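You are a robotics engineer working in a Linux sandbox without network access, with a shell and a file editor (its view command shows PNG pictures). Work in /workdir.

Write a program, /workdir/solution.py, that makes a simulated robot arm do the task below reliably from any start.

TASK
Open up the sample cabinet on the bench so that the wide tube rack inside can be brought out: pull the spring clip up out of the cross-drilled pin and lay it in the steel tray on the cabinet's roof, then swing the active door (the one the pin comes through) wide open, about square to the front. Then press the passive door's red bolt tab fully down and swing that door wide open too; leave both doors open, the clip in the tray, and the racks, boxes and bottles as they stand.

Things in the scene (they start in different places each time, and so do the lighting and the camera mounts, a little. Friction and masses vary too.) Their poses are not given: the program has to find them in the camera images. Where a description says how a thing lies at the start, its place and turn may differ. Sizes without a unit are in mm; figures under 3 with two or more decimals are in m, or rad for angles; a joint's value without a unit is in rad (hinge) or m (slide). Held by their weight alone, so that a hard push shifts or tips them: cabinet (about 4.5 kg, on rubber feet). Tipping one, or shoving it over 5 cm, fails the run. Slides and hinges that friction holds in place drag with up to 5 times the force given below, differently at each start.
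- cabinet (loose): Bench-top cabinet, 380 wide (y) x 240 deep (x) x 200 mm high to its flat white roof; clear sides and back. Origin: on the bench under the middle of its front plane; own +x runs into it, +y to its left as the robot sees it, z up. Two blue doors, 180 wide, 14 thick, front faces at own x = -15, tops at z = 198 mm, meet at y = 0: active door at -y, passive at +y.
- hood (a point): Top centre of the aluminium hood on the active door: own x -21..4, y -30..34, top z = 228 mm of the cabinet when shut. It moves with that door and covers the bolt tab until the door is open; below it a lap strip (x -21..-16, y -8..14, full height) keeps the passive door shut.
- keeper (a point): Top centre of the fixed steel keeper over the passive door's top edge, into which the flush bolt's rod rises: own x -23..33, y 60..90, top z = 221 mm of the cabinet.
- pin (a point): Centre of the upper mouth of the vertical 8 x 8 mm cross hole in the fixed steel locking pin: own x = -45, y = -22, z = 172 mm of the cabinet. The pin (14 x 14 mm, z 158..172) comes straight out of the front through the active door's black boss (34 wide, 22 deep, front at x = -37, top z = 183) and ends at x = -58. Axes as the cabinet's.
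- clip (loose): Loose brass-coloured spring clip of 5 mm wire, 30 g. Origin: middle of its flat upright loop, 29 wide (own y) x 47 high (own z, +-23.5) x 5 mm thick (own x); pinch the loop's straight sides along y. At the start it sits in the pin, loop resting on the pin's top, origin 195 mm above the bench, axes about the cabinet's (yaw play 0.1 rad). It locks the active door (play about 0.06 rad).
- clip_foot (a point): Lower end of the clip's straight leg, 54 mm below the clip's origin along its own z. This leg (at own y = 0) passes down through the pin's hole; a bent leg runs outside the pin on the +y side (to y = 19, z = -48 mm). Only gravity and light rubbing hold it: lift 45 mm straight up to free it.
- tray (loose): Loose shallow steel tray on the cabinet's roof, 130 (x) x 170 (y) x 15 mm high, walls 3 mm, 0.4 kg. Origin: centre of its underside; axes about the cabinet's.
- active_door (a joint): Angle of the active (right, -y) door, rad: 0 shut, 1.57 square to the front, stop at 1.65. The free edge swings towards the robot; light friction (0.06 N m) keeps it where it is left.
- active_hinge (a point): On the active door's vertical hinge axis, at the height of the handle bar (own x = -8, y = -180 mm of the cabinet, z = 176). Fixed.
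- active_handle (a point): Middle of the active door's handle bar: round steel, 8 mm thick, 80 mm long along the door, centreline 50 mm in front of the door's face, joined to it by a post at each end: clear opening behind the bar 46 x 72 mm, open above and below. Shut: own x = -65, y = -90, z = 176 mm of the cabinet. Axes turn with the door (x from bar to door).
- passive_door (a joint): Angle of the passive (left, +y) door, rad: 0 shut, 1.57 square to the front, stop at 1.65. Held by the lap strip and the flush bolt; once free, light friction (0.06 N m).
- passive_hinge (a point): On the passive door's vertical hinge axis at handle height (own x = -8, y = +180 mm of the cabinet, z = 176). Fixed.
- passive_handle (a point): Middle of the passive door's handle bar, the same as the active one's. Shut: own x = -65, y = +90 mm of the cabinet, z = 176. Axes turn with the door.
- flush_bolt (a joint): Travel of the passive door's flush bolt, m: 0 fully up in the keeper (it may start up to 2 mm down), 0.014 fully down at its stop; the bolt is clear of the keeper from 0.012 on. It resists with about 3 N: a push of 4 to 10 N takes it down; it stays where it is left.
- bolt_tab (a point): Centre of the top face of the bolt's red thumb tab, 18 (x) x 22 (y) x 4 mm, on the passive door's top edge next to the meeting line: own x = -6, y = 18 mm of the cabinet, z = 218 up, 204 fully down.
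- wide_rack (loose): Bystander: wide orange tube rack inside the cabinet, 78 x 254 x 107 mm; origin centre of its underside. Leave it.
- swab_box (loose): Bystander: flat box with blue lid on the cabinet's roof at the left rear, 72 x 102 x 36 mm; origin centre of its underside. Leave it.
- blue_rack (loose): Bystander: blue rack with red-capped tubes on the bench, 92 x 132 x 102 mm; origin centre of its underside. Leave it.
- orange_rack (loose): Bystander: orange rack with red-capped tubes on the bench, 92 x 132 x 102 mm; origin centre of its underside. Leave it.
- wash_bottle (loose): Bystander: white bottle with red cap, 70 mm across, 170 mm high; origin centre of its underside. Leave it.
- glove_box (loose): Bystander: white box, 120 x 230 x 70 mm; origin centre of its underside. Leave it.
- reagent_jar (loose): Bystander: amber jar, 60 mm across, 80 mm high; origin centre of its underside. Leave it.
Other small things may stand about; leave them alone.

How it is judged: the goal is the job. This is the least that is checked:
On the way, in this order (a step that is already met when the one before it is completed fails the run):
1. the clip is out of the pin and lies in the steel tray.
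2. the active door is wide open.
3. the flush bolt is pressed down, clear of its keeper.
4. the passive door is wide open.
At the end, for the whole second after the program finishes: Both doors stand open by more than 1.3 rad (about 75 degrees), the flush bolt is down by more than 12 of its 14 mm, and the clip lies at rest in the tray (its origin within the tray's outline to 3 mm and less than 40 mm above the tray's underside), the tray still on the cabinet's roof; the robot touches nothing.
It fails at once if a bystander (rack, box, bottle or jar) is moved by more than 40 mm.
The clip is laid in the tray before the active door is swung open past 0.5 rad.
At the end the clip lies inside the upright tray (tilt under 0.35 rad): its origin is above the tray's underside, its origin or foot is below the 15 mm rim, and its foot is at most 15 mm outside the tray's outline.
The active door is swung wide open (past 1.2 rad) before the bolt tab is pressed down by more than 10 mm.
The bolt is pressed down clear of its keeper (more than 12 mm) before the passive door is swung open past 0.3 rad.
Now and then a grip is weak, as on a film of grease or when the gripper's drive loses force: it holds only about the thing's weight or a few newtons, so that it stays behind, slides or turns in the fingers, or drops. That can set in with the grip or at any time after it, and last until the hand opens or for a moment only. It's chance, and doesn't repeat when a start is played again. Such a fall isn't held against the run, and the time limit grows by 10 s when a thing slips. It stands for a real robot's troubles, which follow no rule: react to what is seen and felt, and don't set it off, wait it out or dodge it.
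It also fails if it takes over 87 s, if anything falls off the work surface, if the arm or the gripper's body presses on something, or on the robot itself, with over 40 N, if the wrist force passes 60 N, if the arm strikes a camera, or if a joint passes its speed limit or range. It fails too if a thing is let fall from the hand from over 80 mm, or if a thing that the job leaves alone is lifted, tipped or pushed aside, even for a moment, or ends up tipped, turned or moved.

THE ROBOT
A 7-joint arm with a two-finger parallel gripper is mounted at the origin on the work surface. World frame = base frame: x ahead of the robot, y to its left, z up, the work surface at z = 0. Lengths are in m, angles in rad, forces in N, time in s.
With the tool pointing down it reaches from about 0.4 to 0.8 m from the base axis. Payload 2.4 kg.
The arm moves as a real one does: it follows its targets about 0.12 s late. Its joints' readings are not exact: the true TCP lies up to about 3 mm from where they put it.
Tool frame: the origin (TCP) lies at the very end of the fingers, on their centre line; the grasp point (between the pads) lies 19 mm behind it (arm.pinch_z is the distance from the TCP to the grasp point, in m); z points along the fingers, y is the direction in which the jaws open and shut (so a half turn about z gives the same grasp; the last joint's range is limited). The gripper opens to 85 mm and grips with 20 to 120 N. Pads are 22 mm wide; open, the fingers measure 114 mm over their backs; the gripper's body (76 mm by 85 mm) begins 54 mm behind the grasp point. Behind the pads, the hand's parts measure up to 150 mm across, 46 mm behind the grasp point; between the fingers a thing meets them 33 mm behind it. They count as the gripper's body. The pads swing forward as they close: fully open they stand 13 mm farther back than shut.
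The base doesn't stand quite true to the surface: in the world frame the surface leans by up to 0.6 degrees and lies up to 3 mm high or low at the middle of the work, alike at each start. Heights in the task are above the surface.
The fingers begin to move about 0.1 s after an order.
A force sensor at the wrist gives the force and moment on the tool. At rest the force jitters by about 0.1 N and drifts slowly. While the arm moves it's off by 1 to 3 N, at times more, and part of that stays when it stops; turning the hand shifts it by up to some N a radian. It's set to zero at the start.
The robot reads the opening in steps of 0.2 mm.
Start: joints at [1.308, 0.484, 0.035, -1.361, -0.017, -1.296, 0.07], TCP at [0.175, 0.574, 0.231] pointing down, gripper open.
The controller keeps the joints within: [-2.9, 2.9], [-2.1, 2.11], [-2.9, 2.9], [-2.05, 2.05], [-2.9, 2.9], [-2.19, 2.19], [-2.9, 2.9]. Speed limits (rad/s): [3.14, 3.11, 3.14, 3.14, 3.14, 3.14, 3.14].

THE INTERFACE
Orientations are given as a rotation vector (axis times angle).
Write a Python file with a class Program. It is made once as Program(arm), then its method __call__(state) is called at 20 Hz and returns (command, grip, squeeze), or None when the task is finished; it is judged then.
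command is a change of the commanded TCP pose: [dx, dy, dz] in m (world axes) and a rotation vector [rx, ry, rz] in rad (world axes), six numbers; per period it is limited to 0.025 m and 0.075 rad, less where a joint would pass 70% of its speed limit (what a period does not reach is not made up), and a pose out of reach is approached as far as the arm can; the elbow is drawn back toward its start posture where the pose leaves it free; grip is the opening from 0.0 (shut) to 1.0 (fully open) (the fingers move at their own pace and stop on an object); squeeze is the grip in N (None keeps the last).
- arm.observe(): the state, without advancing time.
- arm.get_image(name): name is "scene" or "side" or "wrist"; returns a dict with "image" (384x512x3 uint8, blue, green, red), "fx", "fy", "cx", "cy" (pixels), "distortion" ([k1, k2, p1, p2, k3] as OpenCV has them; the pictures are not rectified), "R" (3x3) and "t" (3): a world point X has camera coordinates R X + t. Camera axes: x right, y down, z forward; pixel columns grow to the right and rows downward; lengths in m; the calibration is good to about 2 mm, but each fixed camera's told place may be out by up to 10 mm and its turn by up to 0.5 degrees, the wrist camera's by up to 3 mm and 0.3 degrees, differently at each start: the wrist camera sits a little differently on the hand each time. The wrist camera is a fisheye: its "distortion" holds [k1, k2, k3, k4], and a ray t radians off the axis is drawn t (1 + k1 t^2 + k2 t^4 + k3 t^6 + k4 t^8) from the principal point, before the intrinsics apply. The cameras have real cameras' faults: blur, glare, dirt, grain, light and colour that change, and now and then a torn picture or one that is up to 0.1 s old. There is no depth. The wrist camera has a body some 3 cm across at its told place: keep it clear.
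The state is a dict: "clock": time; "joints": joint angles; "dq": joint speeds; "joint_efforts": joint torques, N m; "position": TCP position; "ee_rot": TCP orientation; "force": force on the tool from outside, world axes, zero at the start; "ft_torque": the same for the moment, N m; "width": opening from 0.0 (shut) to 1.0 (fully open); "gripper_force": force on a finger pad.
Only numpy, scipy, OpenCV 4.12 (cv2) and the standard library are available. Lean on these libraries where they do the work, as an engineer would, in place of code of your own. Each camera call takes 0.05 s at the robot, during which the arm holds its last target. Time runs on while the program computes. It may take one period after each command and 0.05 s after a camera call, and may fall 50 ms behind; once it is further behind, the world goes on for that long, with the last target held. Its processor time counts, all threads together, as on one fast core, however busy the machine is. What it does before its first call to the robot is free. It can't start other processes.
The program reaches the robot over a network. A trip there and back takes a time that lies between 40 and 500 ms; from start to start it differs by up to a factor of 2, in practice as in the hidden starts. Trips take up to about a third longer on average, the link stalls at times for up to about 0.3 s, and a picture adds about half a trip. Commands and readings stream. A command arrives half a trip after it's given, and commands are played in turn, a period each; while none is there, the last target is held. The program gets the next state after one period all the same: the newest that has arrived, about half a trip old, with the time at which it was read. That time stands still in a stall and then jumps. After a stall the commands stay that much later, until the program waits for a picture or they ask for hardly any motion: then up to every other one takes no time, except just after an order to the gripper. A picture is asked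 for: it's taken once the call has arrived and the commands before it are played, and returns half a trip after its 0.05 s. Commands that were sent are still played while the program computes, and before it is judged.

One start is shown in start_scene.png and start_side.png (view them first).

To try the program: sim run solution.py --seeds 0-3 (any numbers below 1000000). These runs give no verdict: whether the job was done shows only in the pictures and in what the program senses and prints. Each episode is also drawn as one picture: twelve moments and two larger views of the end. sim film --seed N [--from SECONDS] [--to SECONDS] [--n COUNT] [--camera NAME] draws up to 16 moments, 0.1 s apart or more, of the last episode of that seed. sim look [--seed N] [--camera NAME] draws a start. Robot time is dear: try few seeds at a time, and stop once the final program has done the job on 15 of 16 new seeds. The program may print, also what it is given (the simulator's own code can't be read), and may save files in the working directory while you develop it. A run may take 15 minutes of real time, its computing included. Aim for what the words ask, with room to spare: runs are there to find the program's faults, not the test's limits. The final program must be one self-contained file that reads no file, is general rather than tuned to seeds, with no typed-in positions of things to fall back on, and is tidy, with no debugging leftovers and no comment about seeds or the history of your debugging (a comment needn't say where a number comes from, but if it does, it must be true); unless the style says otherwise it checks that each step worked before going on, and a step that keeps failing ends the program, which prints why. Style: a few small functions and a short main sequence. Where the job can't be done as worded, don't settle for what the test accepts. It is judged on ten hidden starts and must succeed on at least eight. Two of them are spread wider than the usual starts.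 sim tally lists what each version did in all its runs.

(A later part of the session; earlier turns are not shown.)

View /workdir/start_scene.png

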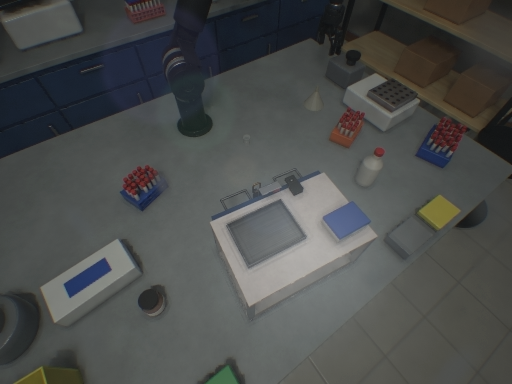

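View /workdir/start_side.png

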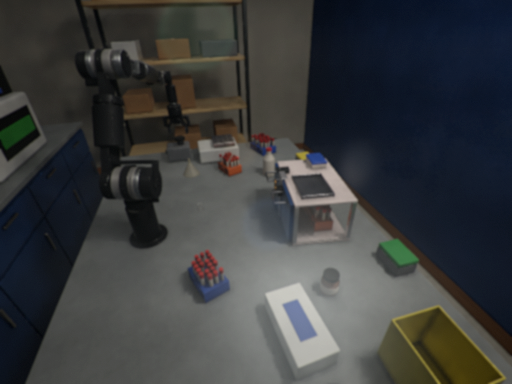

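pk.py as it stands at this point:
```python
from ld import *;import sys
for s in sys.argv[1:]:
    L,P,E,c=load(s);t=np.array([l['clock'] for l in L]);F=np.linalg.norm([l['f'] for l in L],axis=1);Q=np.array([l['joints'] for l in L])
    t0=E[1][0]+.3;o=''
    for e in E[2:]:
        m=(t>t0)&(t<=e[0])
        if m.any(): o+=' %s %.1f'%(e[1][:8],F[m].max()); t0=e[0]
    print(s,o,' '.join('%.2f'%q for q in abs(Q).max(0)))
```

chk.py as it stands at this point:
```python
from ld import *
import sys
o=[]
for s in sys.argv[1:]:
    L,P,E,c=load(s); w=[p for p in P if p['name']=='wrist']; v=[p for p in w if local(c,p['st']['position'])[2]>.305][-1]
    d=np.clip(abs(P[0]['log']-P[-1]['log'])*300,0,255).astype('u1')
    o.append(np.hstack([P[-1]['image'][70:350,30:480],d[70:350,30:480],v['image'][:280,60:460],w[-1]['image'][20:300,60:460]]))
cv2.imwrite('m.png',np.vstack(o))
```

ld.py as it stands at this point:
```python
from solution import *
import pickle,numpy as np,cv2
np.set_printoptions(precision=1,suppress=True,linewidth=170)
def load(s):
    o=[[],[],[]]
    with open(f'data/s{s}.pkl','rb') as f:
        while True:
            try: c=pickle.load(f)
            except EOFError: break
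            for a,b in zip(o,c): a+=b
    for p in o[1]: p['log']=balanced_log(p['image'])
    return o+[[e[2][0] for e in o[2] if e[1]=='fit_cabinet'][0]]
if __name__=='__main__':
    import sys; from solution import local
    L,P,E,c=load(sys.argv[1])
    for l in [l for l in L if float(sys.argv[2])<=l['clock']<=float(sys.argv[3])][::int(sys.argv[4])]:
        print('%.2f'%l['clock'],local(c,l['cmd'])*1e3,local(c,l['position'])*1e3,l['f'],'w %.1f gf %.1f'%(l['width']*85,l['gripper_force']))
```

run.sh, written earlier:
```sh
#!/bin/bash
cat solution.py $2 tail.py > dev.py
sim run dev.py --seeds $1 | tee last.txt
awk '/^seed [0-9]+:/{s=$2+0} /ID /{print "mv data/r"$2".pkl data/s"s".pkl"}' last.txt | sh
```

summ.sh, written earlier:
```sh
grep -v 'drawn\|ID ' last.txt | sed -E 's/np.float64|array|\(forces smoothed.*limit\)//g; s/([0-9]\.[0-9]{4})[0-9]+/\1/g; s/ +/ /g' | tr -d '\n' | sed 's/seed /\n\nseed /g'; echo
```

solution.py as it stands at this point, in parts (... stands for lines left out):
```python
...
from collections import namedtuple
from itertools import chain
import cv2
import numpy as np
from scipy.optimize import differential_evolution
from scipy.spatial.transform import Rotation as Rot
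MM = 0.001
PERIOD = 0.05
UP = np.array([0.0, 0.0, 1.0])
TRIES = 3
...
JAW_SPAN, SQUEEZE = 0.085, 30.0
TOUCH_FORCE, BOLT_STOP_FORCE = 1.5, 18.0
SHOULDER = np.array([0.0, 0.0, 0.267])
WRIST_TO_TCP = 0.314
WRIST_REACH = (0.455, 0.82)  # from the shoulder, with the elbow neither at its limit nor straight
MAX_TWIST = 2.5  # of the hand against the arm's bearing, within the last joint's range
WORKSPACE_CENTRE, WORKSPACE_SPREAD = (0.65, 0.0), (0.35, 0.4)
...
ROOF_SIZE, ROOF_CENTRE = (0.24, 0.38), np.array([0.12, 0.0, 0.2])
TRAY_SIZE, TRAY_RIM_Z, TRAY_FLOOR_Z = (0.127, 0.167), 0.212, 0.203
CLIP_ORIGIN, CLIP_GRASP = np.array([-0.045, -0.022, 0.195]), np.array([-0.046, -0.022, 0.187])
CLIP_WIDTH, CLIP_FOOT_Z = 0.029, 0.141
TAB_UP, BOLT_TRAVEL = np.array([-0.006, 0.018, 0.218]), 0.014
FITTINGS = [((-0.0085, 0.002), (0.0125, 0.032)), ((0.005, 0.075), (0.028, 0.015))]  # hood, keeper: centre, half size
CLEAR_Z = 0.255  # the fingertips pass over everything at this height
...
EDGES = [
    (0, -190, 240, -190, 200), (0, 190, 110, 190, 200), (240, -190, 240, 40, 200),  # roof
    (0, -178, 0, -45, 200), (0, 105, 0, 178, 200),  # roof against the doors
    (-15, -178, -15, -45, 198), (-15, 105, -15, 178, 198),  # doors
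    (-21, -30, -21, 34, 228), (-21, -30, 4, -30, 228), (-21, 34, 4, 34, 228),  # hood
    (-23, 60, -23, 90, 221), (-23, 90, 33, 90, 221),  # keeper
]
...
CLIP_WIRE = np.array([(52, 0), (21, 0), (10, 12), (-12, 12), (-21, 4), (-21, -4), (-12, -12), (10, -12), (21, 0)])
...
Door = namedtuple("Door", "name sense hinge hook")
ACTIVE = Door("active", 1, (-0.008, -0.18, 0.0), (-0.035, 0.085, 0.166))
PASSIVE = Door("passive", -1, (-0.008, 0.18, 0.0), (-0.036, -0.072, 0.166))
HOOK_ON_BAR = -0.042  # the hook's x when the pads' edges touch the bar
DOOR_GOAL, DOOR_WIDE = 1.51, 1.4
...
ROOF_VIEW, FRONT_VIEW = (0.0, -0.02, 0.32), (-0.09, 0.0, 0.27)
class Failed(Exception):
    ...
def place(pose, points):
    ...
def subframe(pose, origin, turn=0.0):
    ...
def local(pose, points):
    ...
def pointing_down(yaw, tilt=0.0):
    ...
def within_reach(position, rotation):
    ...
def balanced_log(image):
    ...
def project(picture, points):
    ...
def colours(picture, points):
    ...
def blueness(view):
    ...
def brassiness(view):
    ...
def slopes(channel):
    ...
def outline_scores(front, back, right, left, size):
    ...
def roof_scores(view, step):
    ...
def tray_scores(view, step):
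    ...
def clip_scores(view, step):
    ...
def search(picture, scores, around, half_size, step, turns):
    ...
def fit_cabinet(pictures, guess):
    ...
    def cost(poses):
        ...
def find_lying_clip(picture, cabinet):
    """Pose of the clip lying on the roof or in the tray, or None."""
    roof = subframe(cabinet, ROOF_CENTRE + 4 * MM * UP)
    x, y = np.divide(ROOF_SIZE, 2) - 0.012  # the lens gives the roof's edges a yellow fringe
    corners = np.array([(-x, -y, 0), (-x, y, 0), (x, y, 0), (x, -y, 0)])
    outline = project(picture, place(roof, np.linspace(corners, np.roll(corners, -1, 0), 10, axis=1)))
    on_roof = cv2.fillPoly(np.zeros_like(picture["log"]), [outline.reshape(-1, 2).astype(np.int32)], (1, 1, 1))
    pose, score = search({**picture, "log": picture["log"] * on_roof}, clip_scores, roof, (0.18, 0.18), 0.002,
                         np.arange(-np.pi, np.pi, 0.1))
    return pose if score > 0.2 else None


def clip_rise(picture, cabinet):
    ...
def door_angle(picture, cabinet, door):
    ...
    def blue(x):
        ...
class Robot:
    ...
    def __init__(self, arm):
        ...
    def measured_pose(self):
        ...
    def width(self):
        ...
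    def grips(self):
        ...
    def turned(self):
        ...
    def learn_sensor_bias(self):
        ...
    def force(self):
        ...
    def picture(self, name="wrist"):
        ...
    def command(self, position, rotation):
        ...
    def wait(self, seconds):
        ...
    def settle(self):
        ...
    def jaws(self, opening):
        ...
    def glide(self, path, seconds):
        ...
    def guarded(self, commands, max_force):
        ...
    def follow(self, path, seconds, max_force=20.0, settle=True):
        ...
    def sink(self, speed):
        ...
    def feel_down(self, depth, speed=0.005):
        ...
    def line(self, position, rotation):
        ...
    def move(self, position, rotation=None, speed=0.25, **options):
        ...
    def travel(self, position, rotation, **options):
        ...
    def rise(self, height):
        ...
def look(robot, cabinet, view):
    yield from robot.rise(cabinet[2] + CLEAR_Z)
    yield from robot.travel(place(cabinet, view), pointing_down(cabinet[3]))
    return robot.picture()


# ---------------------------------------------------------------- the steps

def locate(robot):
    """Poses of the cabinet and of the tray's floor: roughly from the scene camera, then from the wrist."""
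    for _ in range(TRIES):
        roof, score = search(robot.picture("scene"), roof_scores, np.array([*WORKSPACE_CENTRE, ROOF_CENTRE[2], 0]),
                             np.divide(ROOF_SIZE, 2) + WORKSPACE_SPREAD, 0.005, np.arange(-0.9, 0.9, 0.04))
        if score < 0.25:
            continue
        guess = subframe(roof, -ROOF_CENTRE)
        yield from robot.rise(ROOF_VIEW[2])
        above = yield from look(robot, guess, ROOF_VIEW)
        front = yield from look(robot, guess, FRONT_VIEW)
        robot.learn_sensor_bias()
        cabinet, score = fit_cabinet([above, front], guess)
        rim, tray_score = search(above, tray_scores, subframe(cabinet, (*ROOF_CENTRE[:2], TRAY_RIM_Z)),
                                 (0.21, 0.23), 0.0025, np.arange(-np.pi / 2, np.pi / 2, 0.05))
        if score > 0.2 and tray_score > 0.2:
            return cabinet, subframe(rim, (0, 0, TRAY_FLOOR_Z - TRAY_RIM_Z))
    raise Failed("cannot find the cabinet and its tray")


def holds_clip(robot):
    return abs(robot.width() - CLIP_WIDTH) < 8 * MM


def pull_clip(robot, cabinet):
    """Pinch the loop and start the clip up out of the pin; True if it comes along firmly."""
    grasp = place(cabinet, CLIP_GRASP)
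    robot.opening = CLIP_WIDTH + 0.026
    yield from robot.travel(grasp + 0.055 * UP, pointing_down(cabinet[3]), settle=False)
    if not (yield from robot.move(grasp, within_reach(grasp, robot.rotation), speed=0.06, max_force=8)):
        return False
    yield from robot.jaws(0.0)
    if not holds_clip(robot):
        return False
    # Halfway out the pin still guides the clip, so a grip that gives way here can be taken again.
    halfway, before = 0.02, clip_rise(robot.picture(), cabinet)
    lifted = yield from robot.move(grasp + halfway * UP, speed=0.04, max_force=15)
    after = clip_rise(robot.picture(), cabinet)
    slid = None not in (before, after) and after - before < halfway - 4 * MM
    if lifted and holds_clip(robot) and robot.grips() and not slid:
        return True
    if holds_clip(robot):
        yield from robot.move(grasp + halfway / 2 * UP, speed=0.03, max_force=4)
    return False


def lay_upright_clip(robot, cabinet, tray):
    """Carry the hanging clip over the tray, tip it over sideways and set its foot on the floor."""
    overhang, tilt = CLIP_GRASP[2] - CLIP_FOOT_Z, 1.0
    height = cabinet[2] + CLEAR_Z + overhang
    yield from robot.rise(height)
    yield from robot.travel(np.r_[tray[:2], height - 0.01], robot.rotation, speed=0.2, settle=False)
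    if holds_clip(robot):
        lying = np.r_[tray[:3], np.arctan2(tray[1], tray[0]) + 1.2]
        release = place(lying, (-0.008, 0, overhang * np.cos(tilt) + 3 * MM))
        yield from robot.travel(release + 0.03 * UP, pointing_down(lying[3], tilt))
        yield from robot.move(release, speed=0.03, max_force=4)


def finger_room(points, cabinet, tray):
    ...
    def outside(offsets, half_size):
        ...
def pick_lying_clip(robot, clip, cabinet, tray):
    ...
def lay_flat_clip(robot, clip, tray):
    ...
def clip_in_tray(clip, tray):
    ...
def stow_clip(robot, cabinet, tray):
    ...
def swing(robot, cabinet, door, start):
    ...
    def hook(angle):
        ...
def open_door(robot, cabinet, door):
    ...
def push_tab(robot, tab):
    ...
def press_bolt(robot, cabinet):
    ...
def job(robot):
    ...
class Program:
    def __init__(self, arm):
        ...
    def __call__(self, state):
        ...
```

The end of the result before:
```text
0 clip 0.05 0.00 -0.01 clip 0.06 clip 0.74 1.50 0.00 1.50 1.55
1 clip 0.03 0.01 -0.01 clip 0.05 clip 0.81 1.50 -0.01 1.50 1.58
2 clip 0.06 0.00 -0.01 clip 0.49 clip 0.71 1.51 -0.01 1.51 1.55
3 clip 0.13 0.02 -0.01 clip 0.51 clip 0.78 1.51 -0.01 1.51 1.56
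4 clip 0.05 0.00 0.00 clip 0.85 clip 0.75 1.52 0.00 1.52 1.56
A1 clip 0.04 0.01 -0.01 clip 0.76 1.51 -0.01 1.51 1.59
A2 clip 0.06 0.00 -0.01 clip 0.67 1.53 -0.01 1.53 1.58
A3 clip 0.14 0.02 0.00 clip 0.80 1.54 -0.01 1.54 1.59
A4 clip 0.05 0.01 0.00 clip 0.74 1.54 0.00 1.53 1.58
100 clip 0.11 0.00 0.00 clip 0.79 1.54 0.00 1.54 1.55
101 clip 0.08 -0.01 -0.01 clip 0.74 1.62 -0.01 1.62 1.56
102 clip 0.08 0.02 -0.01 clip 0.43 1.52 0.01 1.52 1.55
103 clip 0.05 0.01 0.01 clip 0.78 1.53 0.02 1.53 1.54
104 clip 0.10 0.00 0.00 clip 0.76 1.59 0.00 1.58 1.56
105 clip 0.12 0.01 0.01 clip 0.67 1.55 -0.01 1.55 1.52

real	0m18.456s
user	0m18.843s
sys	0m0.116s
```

```bash
cd /workdir; sed -i 's/return pose if score > 0.2 else/return pose if score > 0.23 else/' solution.py
cat > weak.py <<'E'

_cr=clip_rise;_n=[0]
def clip_rise(p,c):
    _n[0]+=1
    return _cr(p,c)-(0.008 if _n[0]==2 else 0)
E
./run.sh 6 weak.py >/dev/null; sh summ.sh; md5sum solution.py
./run.sh 200-205 >/dev/null; sh summ.sh; python3 pk.py 20{0..5}; python3 chk.py 20{0..5}
```

View /workdir/m.png

```text


seed 6: stopped at 18.89 s: the program stopped with an error, or used up its computing time (18.89 s, 0.79 s of it while the program computed) peaks : {'wrist_N': 3.16, 'joint_speed': 0.33} printed: Traceback (most recent call last): File "/workdir/dev.py", line 597, in __call__ r=_P.__call__(s,st) File "/workdir/dev.py", line 562, in __call__ return next(self.commands, None) File "/workdir/dev.py", line 548, in job yield from stow_clip(robot, cabinet, tray) File "/workdir/dev.py", line 470, in stow_clip if (yield from pull_clip(robot, cabinet)): ^^^^^^^^^^^^^^^^^^^^^^^^^^^^^^^^^^^^ File "/workdir/dev.py", line 582, in g r=yield from f(*a,**k); note(a,r); return r ^^^^^^^^^^^^^^^^^^^^ File "/workdir/dev.py", line 398, in pull_clip halfway, before = 0.02, clip_rise(robot.picture(), cabinet) ~~~~~~~~~^^^^^^^^^^^^^^^^^^^^^^^^^^ File "/workdir/dev.py", line 585, in g r=f(*a,**k); note(a,r); return r File "/workdir/dev.py",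 line 570, in clip_rise return _cr(p,c)-(0.008 if _n[0]==2 else 0) ~~~~~~~~^^~~~~~~~~~~~~~~~~~~~~~~~~~ TypeError: unsupported operand type(s) for -: 'NoneType' and 'int' 0.0 search roof_scores (([ 0.6225, 0.0417, 0.2 , -0.06 ]), 0.4949) 6.6 fit_cabinet (([ 0.5022, 0.0416, 0.0057, -0.0607]), (0.4364)) 6.6 search tray_scores (([ 0.6297, -0.0199, 0.2177, -0.2815]), 0.3478) 9.9 clip_rise 0.0005 11.3 clip_rise 0.0100 12.5 pull_clip False 14.9 search clip_scores (([0.6356, 0.1207, 0.2097, 1.5977]), 0.0434)1 run
1ce6e991ca5211f3e440ddfb463ef423  solution.py


seed 200: ran (52.75 s, 0.82 s of it while the program computed) peaks : {'wrist_N': 21.56, 'joint_speed': 0.59} printed: 0.0 search roof_scores (([ 0.6894, 0.1005, 0.2 , -0.14 ]), 0.5238) 6.3 fit_cabinet (([ 0.5701, 0.1159, 0.003 , -0.1448]), (0.4032)) 6.3 search tray_scores (([0.6662, 0.0425, 0.215 , 0.1344]), 0.3614) 9.4 clip_rise -0.0014 10.5 clip_rise 0.0180 10.5 pull_clip True 16.2 lay_upright_clip None 19.9 search clip_scores (([0.6627, 0.0227, 0.207 , 1.3136]), 0.7009) 19.9 clip_in_tray True 28.3 swing None 31.5 door_angle 1.5200 37.7 push_tab ((0.2201), (0.2067)) 38.5 press_bolt None 47.1 swing None 50.7 door_angle 1.5200

seed 201: ran (51.57 s, 0.87 s of it while the program computed) peaks : {'wrist_N': 21.02, 'joint_speed': 0.54} printed: 0.0 search roof_scores (([0.6641, 0.0453, 0.2 , 0.02 ]), 0.5173) 7.0 fit_cabinet (([0.5428, 0.0322, 0.0024, 0.0292]), (0.4436)) 7.0 search tray_scores (([ 0.6713, -0.031 , 0.2144, 0.5084]), 0.3753) 10.1 clip_rise 1.0408e-17 11.1 clip_rise 0.0190 11.1 pull_clip True 16.5 lay_upright_clip None 20.8 search clip_scores (([ 0.6618, -0.0523, 0.2064, 1.1877]), 0.6618) 20.8 clip_in_tray True 29.2 swing None 32.3 door_angle 1.5400 38.2 push_tab ((0.2204), (0.2065)) 39.0 press_bolt None 46.5 swing None 49.8 door_angle 1.5400

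seed 202: ran (56.67 s, 0.92 s of it while the program computed) peaks : {'wrist_N': 22.4, 'joint_speed': 0.5} printed: 0.0 search roof_scores (([ 0.7072, -0.0696, 0.2 , 0.1 ]), 0.4685) 8.2 fit_cabinet (([ 0.5813, -0.0767, 0.0022, 0.0776]), (0.4406)) 8.2 search tray_scores (([ 0.6817, -0.1223, 0.2142, 0.1068]), 0.4220) 11.5 clip_rise 0.0025 12.8 clip_rise 0.0210 12.8 pull_clip True 18.1 lay_upright_clip None 21.3 search clip_scores (([ 0.6671, -0.1403, 0.2062, 1.0361]), 0.7713) 21.3 clip_in_tray True 30.9 swing None 34.0 door_angle 1.5100 40.8 push_tab ((0.2210), (0.2064)) 41.7 press_bolt None 50.4 swing None 54.6 door_angle 1.5500

seed 203: ran (54.45 s, 0.87 s of it while the program computed) peaks : {'wrist_N': 22.12, 'joint_speed': 0.56} printed: 0.0 search roof_scores (([ 0.6948, 0.0458, 0.2 , -0.1 ]), 0.3512) 7.2 fit_cabinet (([ 0.5655, 0.0636, 0.0007, -0.1246]), (0.4161)) 7.2 search tray_scores (([ 0.6874, 0.0106, 0.2127, -1.6954]), 0.3808) 10.3 clip_rise 0.0005 11.6 clip_rise 0.0195 11.6 pull_clip True 17.6 lay_upright_clip None 21.4 search clip_scores (([ 0.6802, -0.0119, 0.2047, 1.3339]), 0.8194) 21.4 clip_in_tray True 30.2 swing None 33.4 door_angle 1.5200 39.1 push_tab ((0.2194), (0.2066)) 40.0 press_bolt None 48.8 swing None 52.2 door_angle 1.5200

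seed 204: ran (53.92 s, 0.88 s of it while the program computed) peaks : {'wrist_N': 21.74, 'joint_speed': 0.63} printed: 0.0 search roof_scores (([ 0.6293, 0.1039, 0.2 , -0.14 ]), 0.4866) 6.3 fit_cabinet (([ 0.5056, 0.119 , 0.0028, -0.1241]), (0.4311)) 6.3 search tray_scores (([ 0.5814, 0.0498, 0.2148, -0.1449]), 0.4149) 9.3 clip_rise 0.0020 10.5 clip_rise 0.0200 10.5 pull_clip True 16.2 lay_upright_clip None 21.0 search clip_scores (([0.5763, 0.0314, 0.2068, 1.3343]), 0.6963) 21.0 clip_in_tray True 29.3 swing None 32.9 door_angle 1.5300 39.2 push_tab ((0.2209), (0.2068)) 40.0 press_bolt None 48.7 swing None 51.8 door_angle 1.5400

seed 205: ran (55.38 s, 0.85 s of it while the program computed) peaks : {'wrist_N': 21.44, 'joint_speed': 0.56} printed: 0.0 search roof_scores (([ 0.6728, -0.0891, 0.2 , -0.14 ]), 0.4574) 8.2 fit_cabinet (([ 0.5592, -0.0764, 0.0045, -0.1445]), (0.4289)) 8.2 search tray_scores (([ 0.6301, -0.1463, 0.2165, -0.4153]), 0.3934) 11.4 clip_rise 0.0020 12.5 clip_rise 0.0200 12.5 pull_clip True 17.9 lay_upright_clip None 21.9 search clip_scores (([ 0.6229, -0.1647, 0.2085, 1.1139]), 0.7415) 21.9 clip_in_tray True 31.2 swing None 34.4 door_angle 1.5300 40.3 push_tab ((0.2191), (0.2064)) 41.2 press_bolt None 49.7 swing None 53.1 door_angle 1.56006 run
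200  clip_ris 1.5 clip_ris 0.9 lay_upri 4.3 search 4.4 swing 3.8 door_ang 1.4 push_tab 18.3 press_bo 21.6 swing 6.4 door_ang 3.3 1.31 0.62 0.44 1.89 0.82 1.53 2.36
201  clip_ris 1.4 clip_ris 0.9 lay_upri 3.5 search 3.9 swing 6.8 door_ang 2.4 push_tab 18.5 press_bo 21.4 swing 6.6 door_ang 3.7 1.31 0.64 0.42 1.84 0.82 1.54 2.07
202  clip_ris 0.9 clip_ris 1.2 lay_upri 2.1 search 2.3 swing 7.9 door_ang 1.5 push_tab 18.4 press_bo 22.3 swing 10.3 door_ang 4.5 1.31 0.68 0.47 1.75 0.78 1.57 2.11
203  clip_ris 1.3 clip_ris 0.7 lay_upri 2.2 search 2.7 swing 5.2 door_ang 1.5 push_tab 18.4 press_bo 22.1 swing 6.3 door_ang 2.1 1.31 0.68 0.48 1.88 0.79 1.56 2.26
204  clip_ris 1.6 clip_ris 0.9 lay_upri 1.7 search 1.9 swing 3.6 door_ang 1.6 push_tab 18.7 press_bo 22.1 swing 6.6 door_ang 4.1 1.31 0.51 0.37 2.00 0.95 1.50 2.39
205  clip_ris 1.7 clip_ris 0.8 lay_upri 1.8 search 2.1 swing 4.2 door_ang 3.3 push_tab 18.3 press_bo 21.7 swing 6.5 door_ang 1.2 1.31 0.58 0.43 1.78 0.86 1.50 2.05
```

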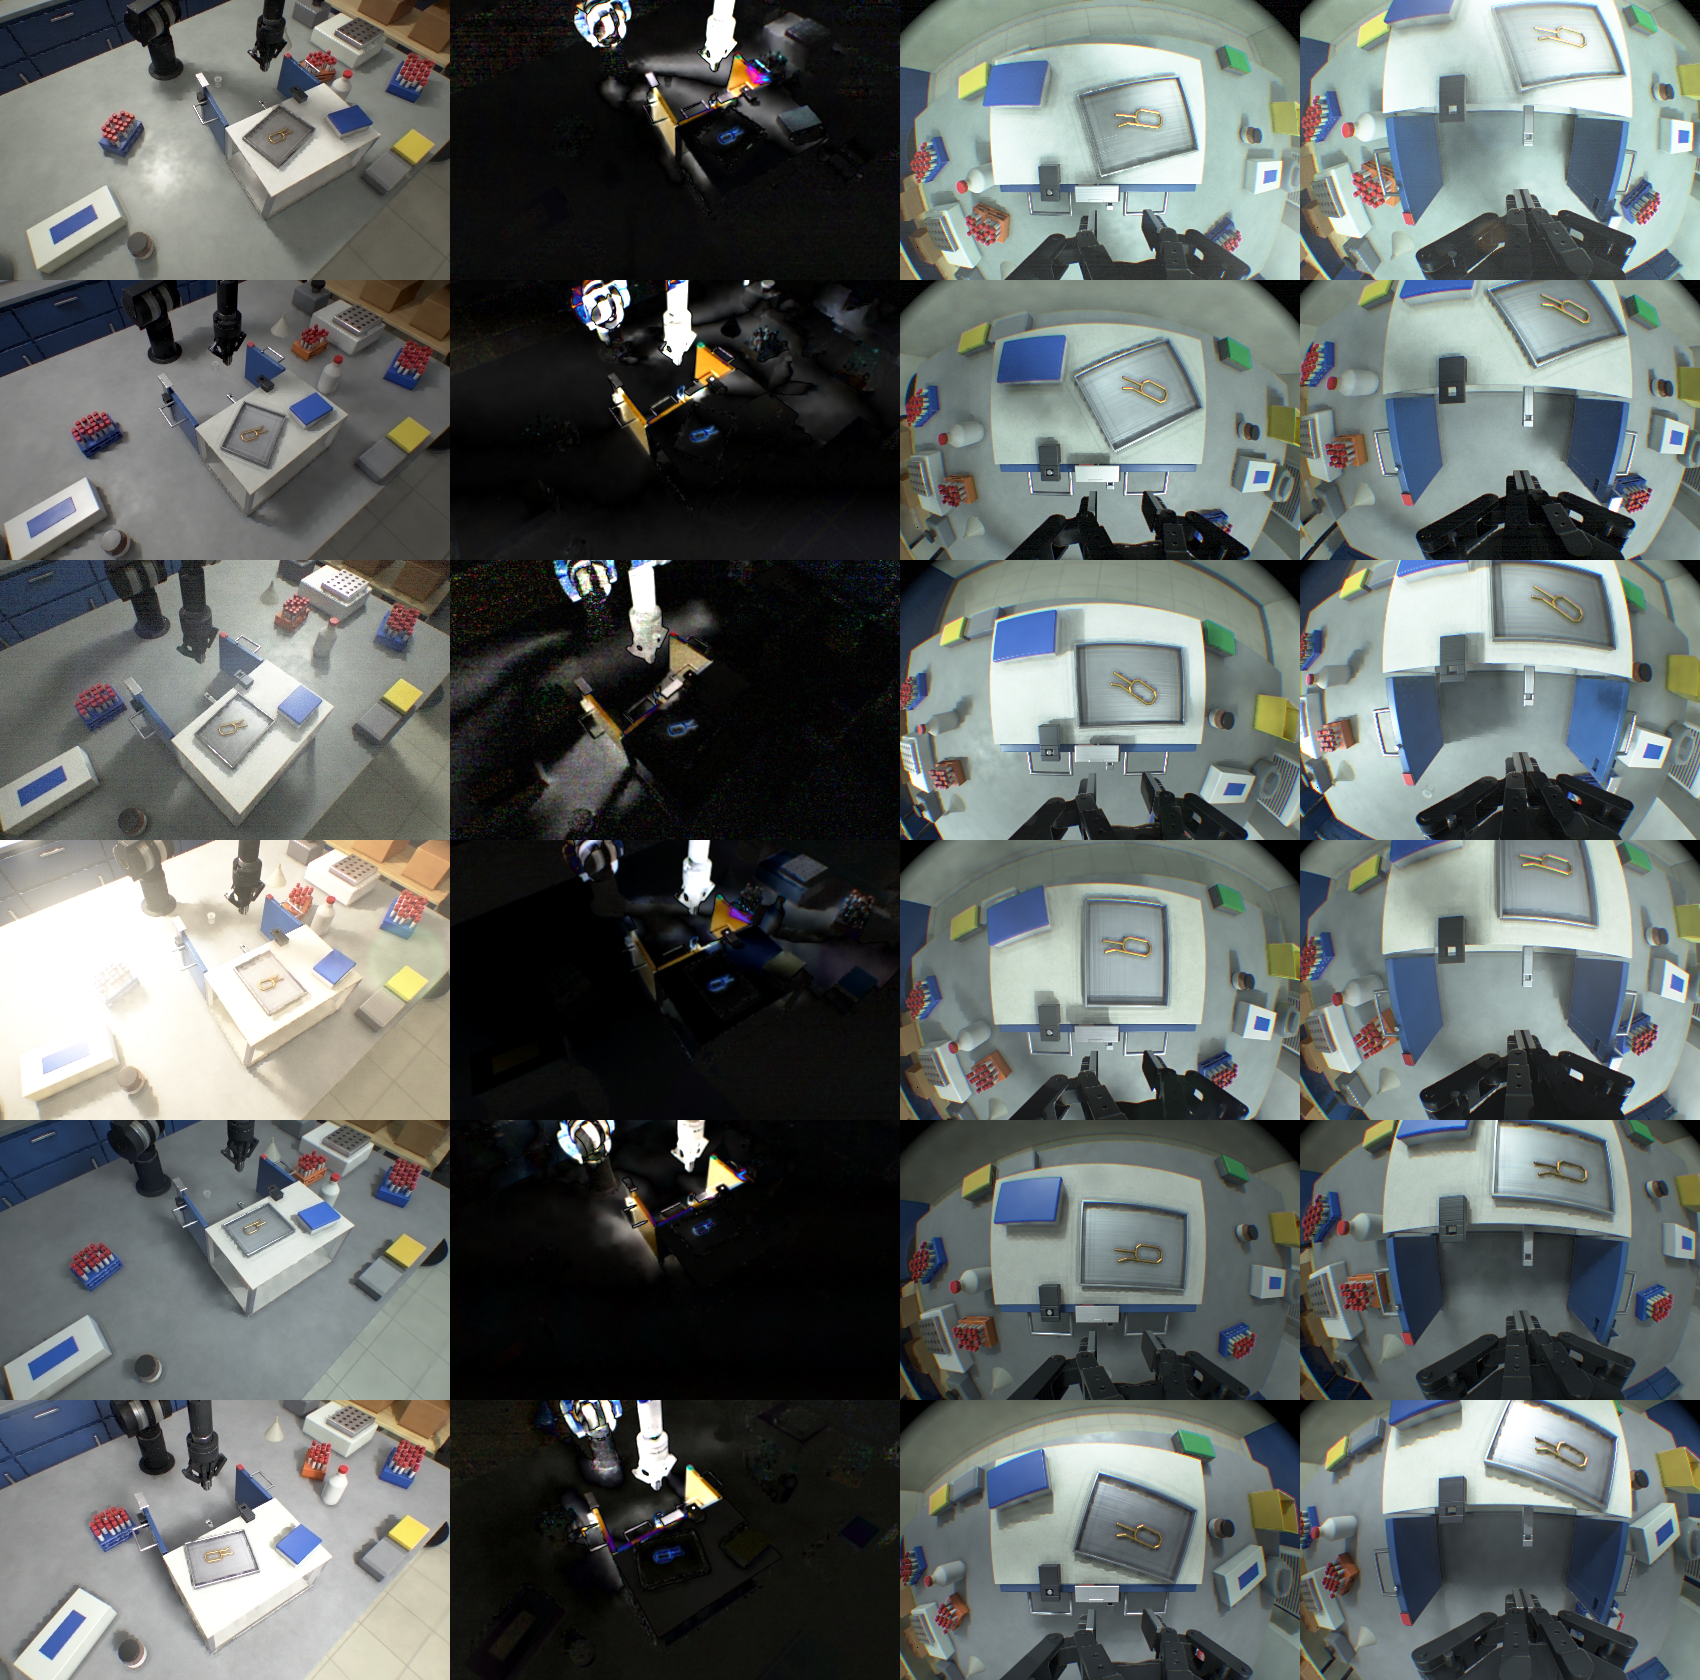

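```bash
cd /workdir; python3 ld.py 6 16.5 19 3; python3 - <<'E'
from ld import *
import glob
np.set_printoptions(precision=3)
L,P,E,c=load(6);print(len(P))
cv2.imwrite('m.png',np.hstack([cv2.resize(p['image'][140:280,210:350],None,fx=3,fy=3,interpolation=cv2.INTER_CUBIC) for p in P[3:]]))
def rough(p): return search(p, roof_scores, np.array([*WORKSPACE_CENTRE, ROOF_CENTRE[2], 0]),np.divide(ROOF_SIZE, 2) + WORKSPACE_SPREAD, 0.005, np.arange(-0.9, 0.9, 0.04))
for s in (0,2,102,200,203,205):
    L,P,E,c=load(s); r,sc=rough(P[1]); o=[]
    for off in ((.05,0,0,0),(0,.06,0,0),(0,-.1,0,0),(.1,.1,0,.3)):
        f,q=fit_cabinet(P[1:3],subframe(c,off[:3],off[3]));o.append(round(float(q),2))
    print(s,'wrist',subframe(r,-ROOF_CENTRE)-c,'%.2f'%sc,'wrong fits',o,'right %.2f'%fit_cabinet(P[1:3],c)[1])
for f in sorted(glob.glob('data/p1*')):
    d=pickle.load(open(f,'rb'));p=d['pics'][1];p['log']=balanced_log(p['image']);r,sc=rough(p);print('side',subframe(r,-ROOF_CENTRE)-d['f'],sc)
E
sim film --seed 6 --from 16.5 --to 18.8 --n 6 --camera wrist
```

View /workdir/m.png

```text
16.53 [-46.  -22.  229.5] [-44.2 -22.3 247. ] [-0.2  0.6 -1.3] w 54.9 gf 0.0
16.68 [-46.  -22.  216.8] [-44.9 -22.2 242. ] [ 0.6 -0.3  0.2] w 54.9 gf 0.0
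16.82 [-46.  -22.  203.5] [-44.7 -22.  234.9] [ 0.3 -0.1  0.3] w 54.9 gf 0.0
16.99 [-46.  -22.  192.8] [-45.6 -22.  220.5] [0.2 0.1 0.8] w 54.9 gf 0.0
17.05 [-46.  -22.  187.4] [-45.7 -22.  215.1] [-0.2 -0.5  0.1] w 54.9 gf 0.0
17.27 [-46. -22. 187.] [-45.9 -22.  198. ] [-0.2  0.   0.1] w 54.9 gf 0.0
17.44 [-46. -22. 187.] [-45.9 -21.9 191.6] [0.  0.5 0. ] w 54.9 gf 0.0
17.57 [-46. -22. 187.] [-45.9 -21.8 188.2] [ 0.3 -0.  -0.2] w 54.9 gf 0.0
17.74 [-46. -22. 187.] [-46.  -21.8 187.1] [-0.1  0.2 -0.1] w 54.9 gf 0.0
17.89 [-46. -22. 187.] [-45.9 -21.8 187.1] [0.  0.2 0. ] w 54.9 gf 0.0
18.04 [-46. -22. 187.] [-45.9 -21.8 187.1] [ 0.   0.2 -0. ] w 45.6 gf 0.0
18.19 [-46. -22. 187.] [-45.9 -21.8 187.1] [0.1 0.3 0.3] w 26.9 gf 29.3
18.33 [-46. -22. 187.] [-45.9 -21.8 187.1] [0.3 0.4 2.4] w 26.9 gf 29.3
6
0 wrist [ 0.001  0.001 -0.005 -0.001] 0.42 wrong fits [0.18, 0.18, 0.21, 0.09] right 0.37
2 wrist [ 0.004  0.004 -0.003 -0.032] 0.43 wrong fits [0.19, 0.2, 0.19, 0.09] right 0.39
102 wrist [-0.001 -0.002 -0.001 -0.007] 0.44 wrong fits [0.2, 0.2, 0.18, 0.11] right 0.37
200 wrist [ 0.     0.001 -0.003  0.005] 0.46 wrong fits [0.21, 0.22, 0.21, 0.12] right 0.40
203 wrist [ 0.002 -0.002 -0.001 -0.015] 0.47 wrong fits [0.21, 0.21, 0.22, 0.09] right 0.42
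205 wrist [-0.001 -0.002 -0.004  0.004] 0.41 wrong fits [0.23, 0.23, 0.21, 0.15] right 0.43
side [0.096 0.458 0.    0.14 ] 0.3370282053947449
side [-0.047 -0.228  0.     0.02 ] 0.38930654525756836
side [ 0.001 -0.008  0.     0.02 ] 0.39263013005256653
side [-0.008 -0.014  0.     0.02 ] 0.41811448335647583
picture: /workdir/pics/part_0_6.png
```

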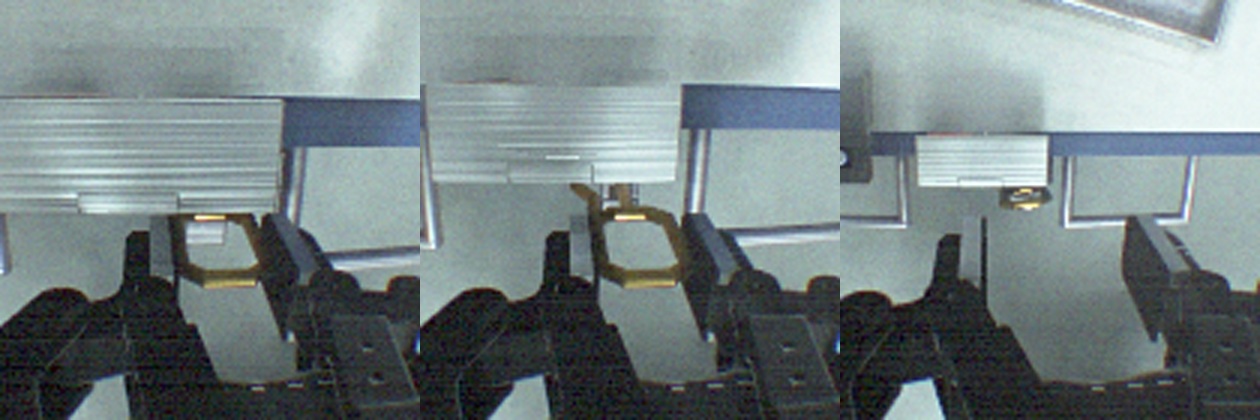

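```bash
cd /workdir; python3 - <<'E'
s=open('solution.py').read()
def rep(a,b):
    global s
    assert s.count(a)==1,a
    s=s.replace(a,b)
def between(a,b,t):
    global s
    i=s.index(a);j=s.index(b,i);s=s[:i]+t+s[j:]
between("def locate","def holds_clip",'''def locate(robot):
    """Poses of the cabinet and of the tray's floor: roughly from an overview, then from two close looks."""
    middle = np.array([*WORKSPACE_CENTRE, ROOF_CENTRE[2], 0.0])
    overview = robot.picture("scene")
    for _ in range(TRIES):
        roof, _ = search(overview, roof_scores, middle, np.divide(ROOF_SIZE, 2) + WORKSPACE_SPREAD, 0.005,
                         np.arange(-0.9, 0.9, 0.04))
        guess = subframe(roof, -ROOF_CENTRE)
        yield from robot.rise(ROOF_VIEW[2])
        if 0.38 < np.hypot(*guess[:2]) < 0.8:
            above = yield from look(robot, guess, ROOF_VIEW)
            front = yield from look(robot, guess, FRONT_VIEW)
            robot.learn_sensor_bias()
            cabinet, score = fit_cabinet([above, front], guess)
            rim, tray_score = search(above, tray_scores, subframe(cabinet, (*ROOF_CENTRE[:2], TRAY_RIM_Z)),
                                     (0.21, 0.23), 0.0025, np.arange(-np.pi / 2, np.pi / 2, 0.05))
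            if score > 0.27 and tray_score > 0.24:
                return cabinet, subframe(rim, (0, 0, TRAY_FLOOR_Z - TRAY_RIM_Z))
        yield from robot.travel(place(middle, (-0.15, 0, 0.22)), pointing_down(0.0))
        overview = robot.picture()
    raise Failed("cannot find the cabinet and its tray")


''')
between("    slid = None not in","def lay_upright",'''    slid = 0.0 if None in (before, after) else halfway - (after - before)
    if lifted and holds_clip(robot) and robot.grips() and slid < 4.5 * MM:
        return True
    if holds_clip(robot):
        yield from robot.move(grasp + max(slid, 1 * MM) * UP, speed=0.015, max_force=4)
    return False


''')
open('solution.py','w').write(s)
E
cat > weak.py <<'E'

_g=Robot.grips;_pp=Robot.picture;_n=[0]
def _p2(s,name='wrist'):
    p=_pp(s,name);_n[0]+=1
    if _n[0]==1: p['log']=p['log'].copy();p['log'][110:310,150:420]=0
    if name=='wrist' and s.opening==0 and 'k' not in s.__dict__ and s.position[2]>.203: s.k=_n[0]
    return p
Robot.picture=_p2
Robot.grips=lambda s:_g(s) and s.__dict__.get('k')!=_n[0]
E
./run.sh 6 weak.py >/dev/null; sh summ.sh; awk 'length>120' solution.py; sed -n 1,62p solution.py
```

```text


seed 6: ran (67.5 s, 1.49 s of it while the program computed) peaks : {'wrist_N': 22.56, 'joint_speed': 0.59} printed: 0.0 search roof_scores (([0.9314, 0.1807, 0.2 , 0.02 ]), 0.2241) 5.3 search roof_scores (([ 0.6222, 0.0367, 0.2 , -0.06 ]), 0.4195) 9.3 fit_cabinet (([ 0.5021, 0.0416, 0.0056, -0.0604]), (0.4344)) 9.3 search tray_scores (([ 0.6297, -0.0199, 0.2176, -0.2812]), 0.3462) 12.6 clip_rise 0.0010 13.8 clip_rise 0.0200 15.9 pull_clip False 18.3 search clip_scores (([ 0.6521, 0.1143, 0.2096, -0.002 ]), 0.0467) 21.9 clip_rise 0.0005 23.2 clip_rise 0.0170 23.2 pull_clip True 29.1 lay_upright_clip None 33.8 search clip_scores (([ 0.6221, -0.0366, 0.2096, 1.198 ]), 0.6650) 33.8 clip_in_tray True 42.2 swing None 46.3 door_angle 1.5300 53.0 push_tab ((0.2207), (0.2066)) 53.9 press_bolt None 62.2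 swing None 65.3 door_angle 1.54001 run
"""Open the sample cabinet: clip into the tray, active door, flush bolt, passive door.

A pose is (x, y, z, yaw) of a level frame. Whatever moves the arm is a generator
that yields one command per control period.
"""
from collections import namedtuple
from itertools import chain

import cv2
import numpy as np
from scipy.optimize import differential_evolution
from scipy.spatial.transform import Rotation as Rot

MM = 0.001
PERIOD = 0.05
UP = np.array([0.0, 0.0, 1.0])
TRIES = 3

# The robot.
JAW_SPAN, SQUEEZE = 0.085, 30.0
TOUCH_FORCE, BOLT_STOP_FORCE = 1.5, 18.0
SHOULDER = np.array([0.0, 0.0, 0.267])
WRIST_TO_TCP = 0.314
WRIST_REACH = (0.455, 0.82)  # from the shoulder, with the elbow neither at its limit nor straight
MAX_TWIST = 2.5  # of the hand against the arm's bearing, within the last joint's range
WORKSPACE_CENTRE, WORKSPACE_SPREAD = (0.65, 0.0), (0.35, 0.4)

# The things, in the cabinet's frame.
ROOF_SIZE, ROOF_CENTRE = (0.24, 0.38), np.array([0.12, 0.0, 0.2])
TRAY_SIZE, TRAY_RIM_Z, TRAY_FLOOR_Z = (0.127, 0.167), 0.212, 0.203
CLIP_ORIGIN, CLIP_GRASP = np.array([-0.045, -0.022, 0.195]), np.array([-0.046, -0.022, 0.187])
CLIP_WIDTH, CLIP_FOOT_Z = 0.029, 0.141
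TAB_UP, BOLT_TRAVEL = np.array([-0.006, 0.018, 0.218]), 0.014
FITTINGS = [((-0.0085, 0.002), (0.0125, 0.032)), ((0.005, 0.075), (0.028, 0.015))]  # hood, keeper: centre, half size
CLEAR_Z = 0.255  # the fingertips pass over everything at this height
# Level edges of the shut cabinet, in mm: x0, y0, x1, y1, z.
EDGES = [
    (0, -190, 240, -190, 200), (0, 190, 110, 190, 200), (240, -190, 240, 40, 200),  # roof
    (0, -178, 0, -45, 200), (0, 105, 0, 178, 200),  # roof against the doors
    (-15, -178, -15, -45, 198), (-15, 105, -15, 178, 198),  # doors
    (-21, -30, -21, 34, 228), (-21, -30, 4, -30, 228), (-21, 34, 4, 34, 228),  # hood
    (-23, 60, -23, 90, 221), (-23, 90, 33, 90, 221),  # keeper
]
# The clip's loop and straight leg lying flat, in mm; x runs from the loop's middle to the foot.
CLIP_WIRE = np.array([(52, 0), (21, 0), (10, 12), (-12, 12), (-21, 4), (-21, -4), (-12, -12), (10, -12), (21, 0)])

# sense: sign of the opening turn. hook: where the shut fingers go behind the bar, from the hinge;
# on the passive door it lies towards the hinge, to stay clear of the keeper.
Door = namedtuple("Door", "name sense hinge hook")
ACTIVE = Door("active", 1, (-0.008, -0.18, 0.0), (-0.035, 0.085, 0.166))
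PASSIVE = Door("passive", -1, (-0.008, 0.18, 0.0), (-0.036, -0.072, 0.166))
HOOK_ON_BAR = -0.042  # the hook's x when the pads' edges touch the bar
DOOR_GOAL, DOOR_WIDE = 1.51, 1.4

# Where the TCP stands while the wrist camera looks.
ROOF_VIEW, FRONT_VIEW = (0.0, -0.02, 0.32), (-0.09, 0.0, 0.27)


class Failed(Exception):
    """A step cannot be done."""
```

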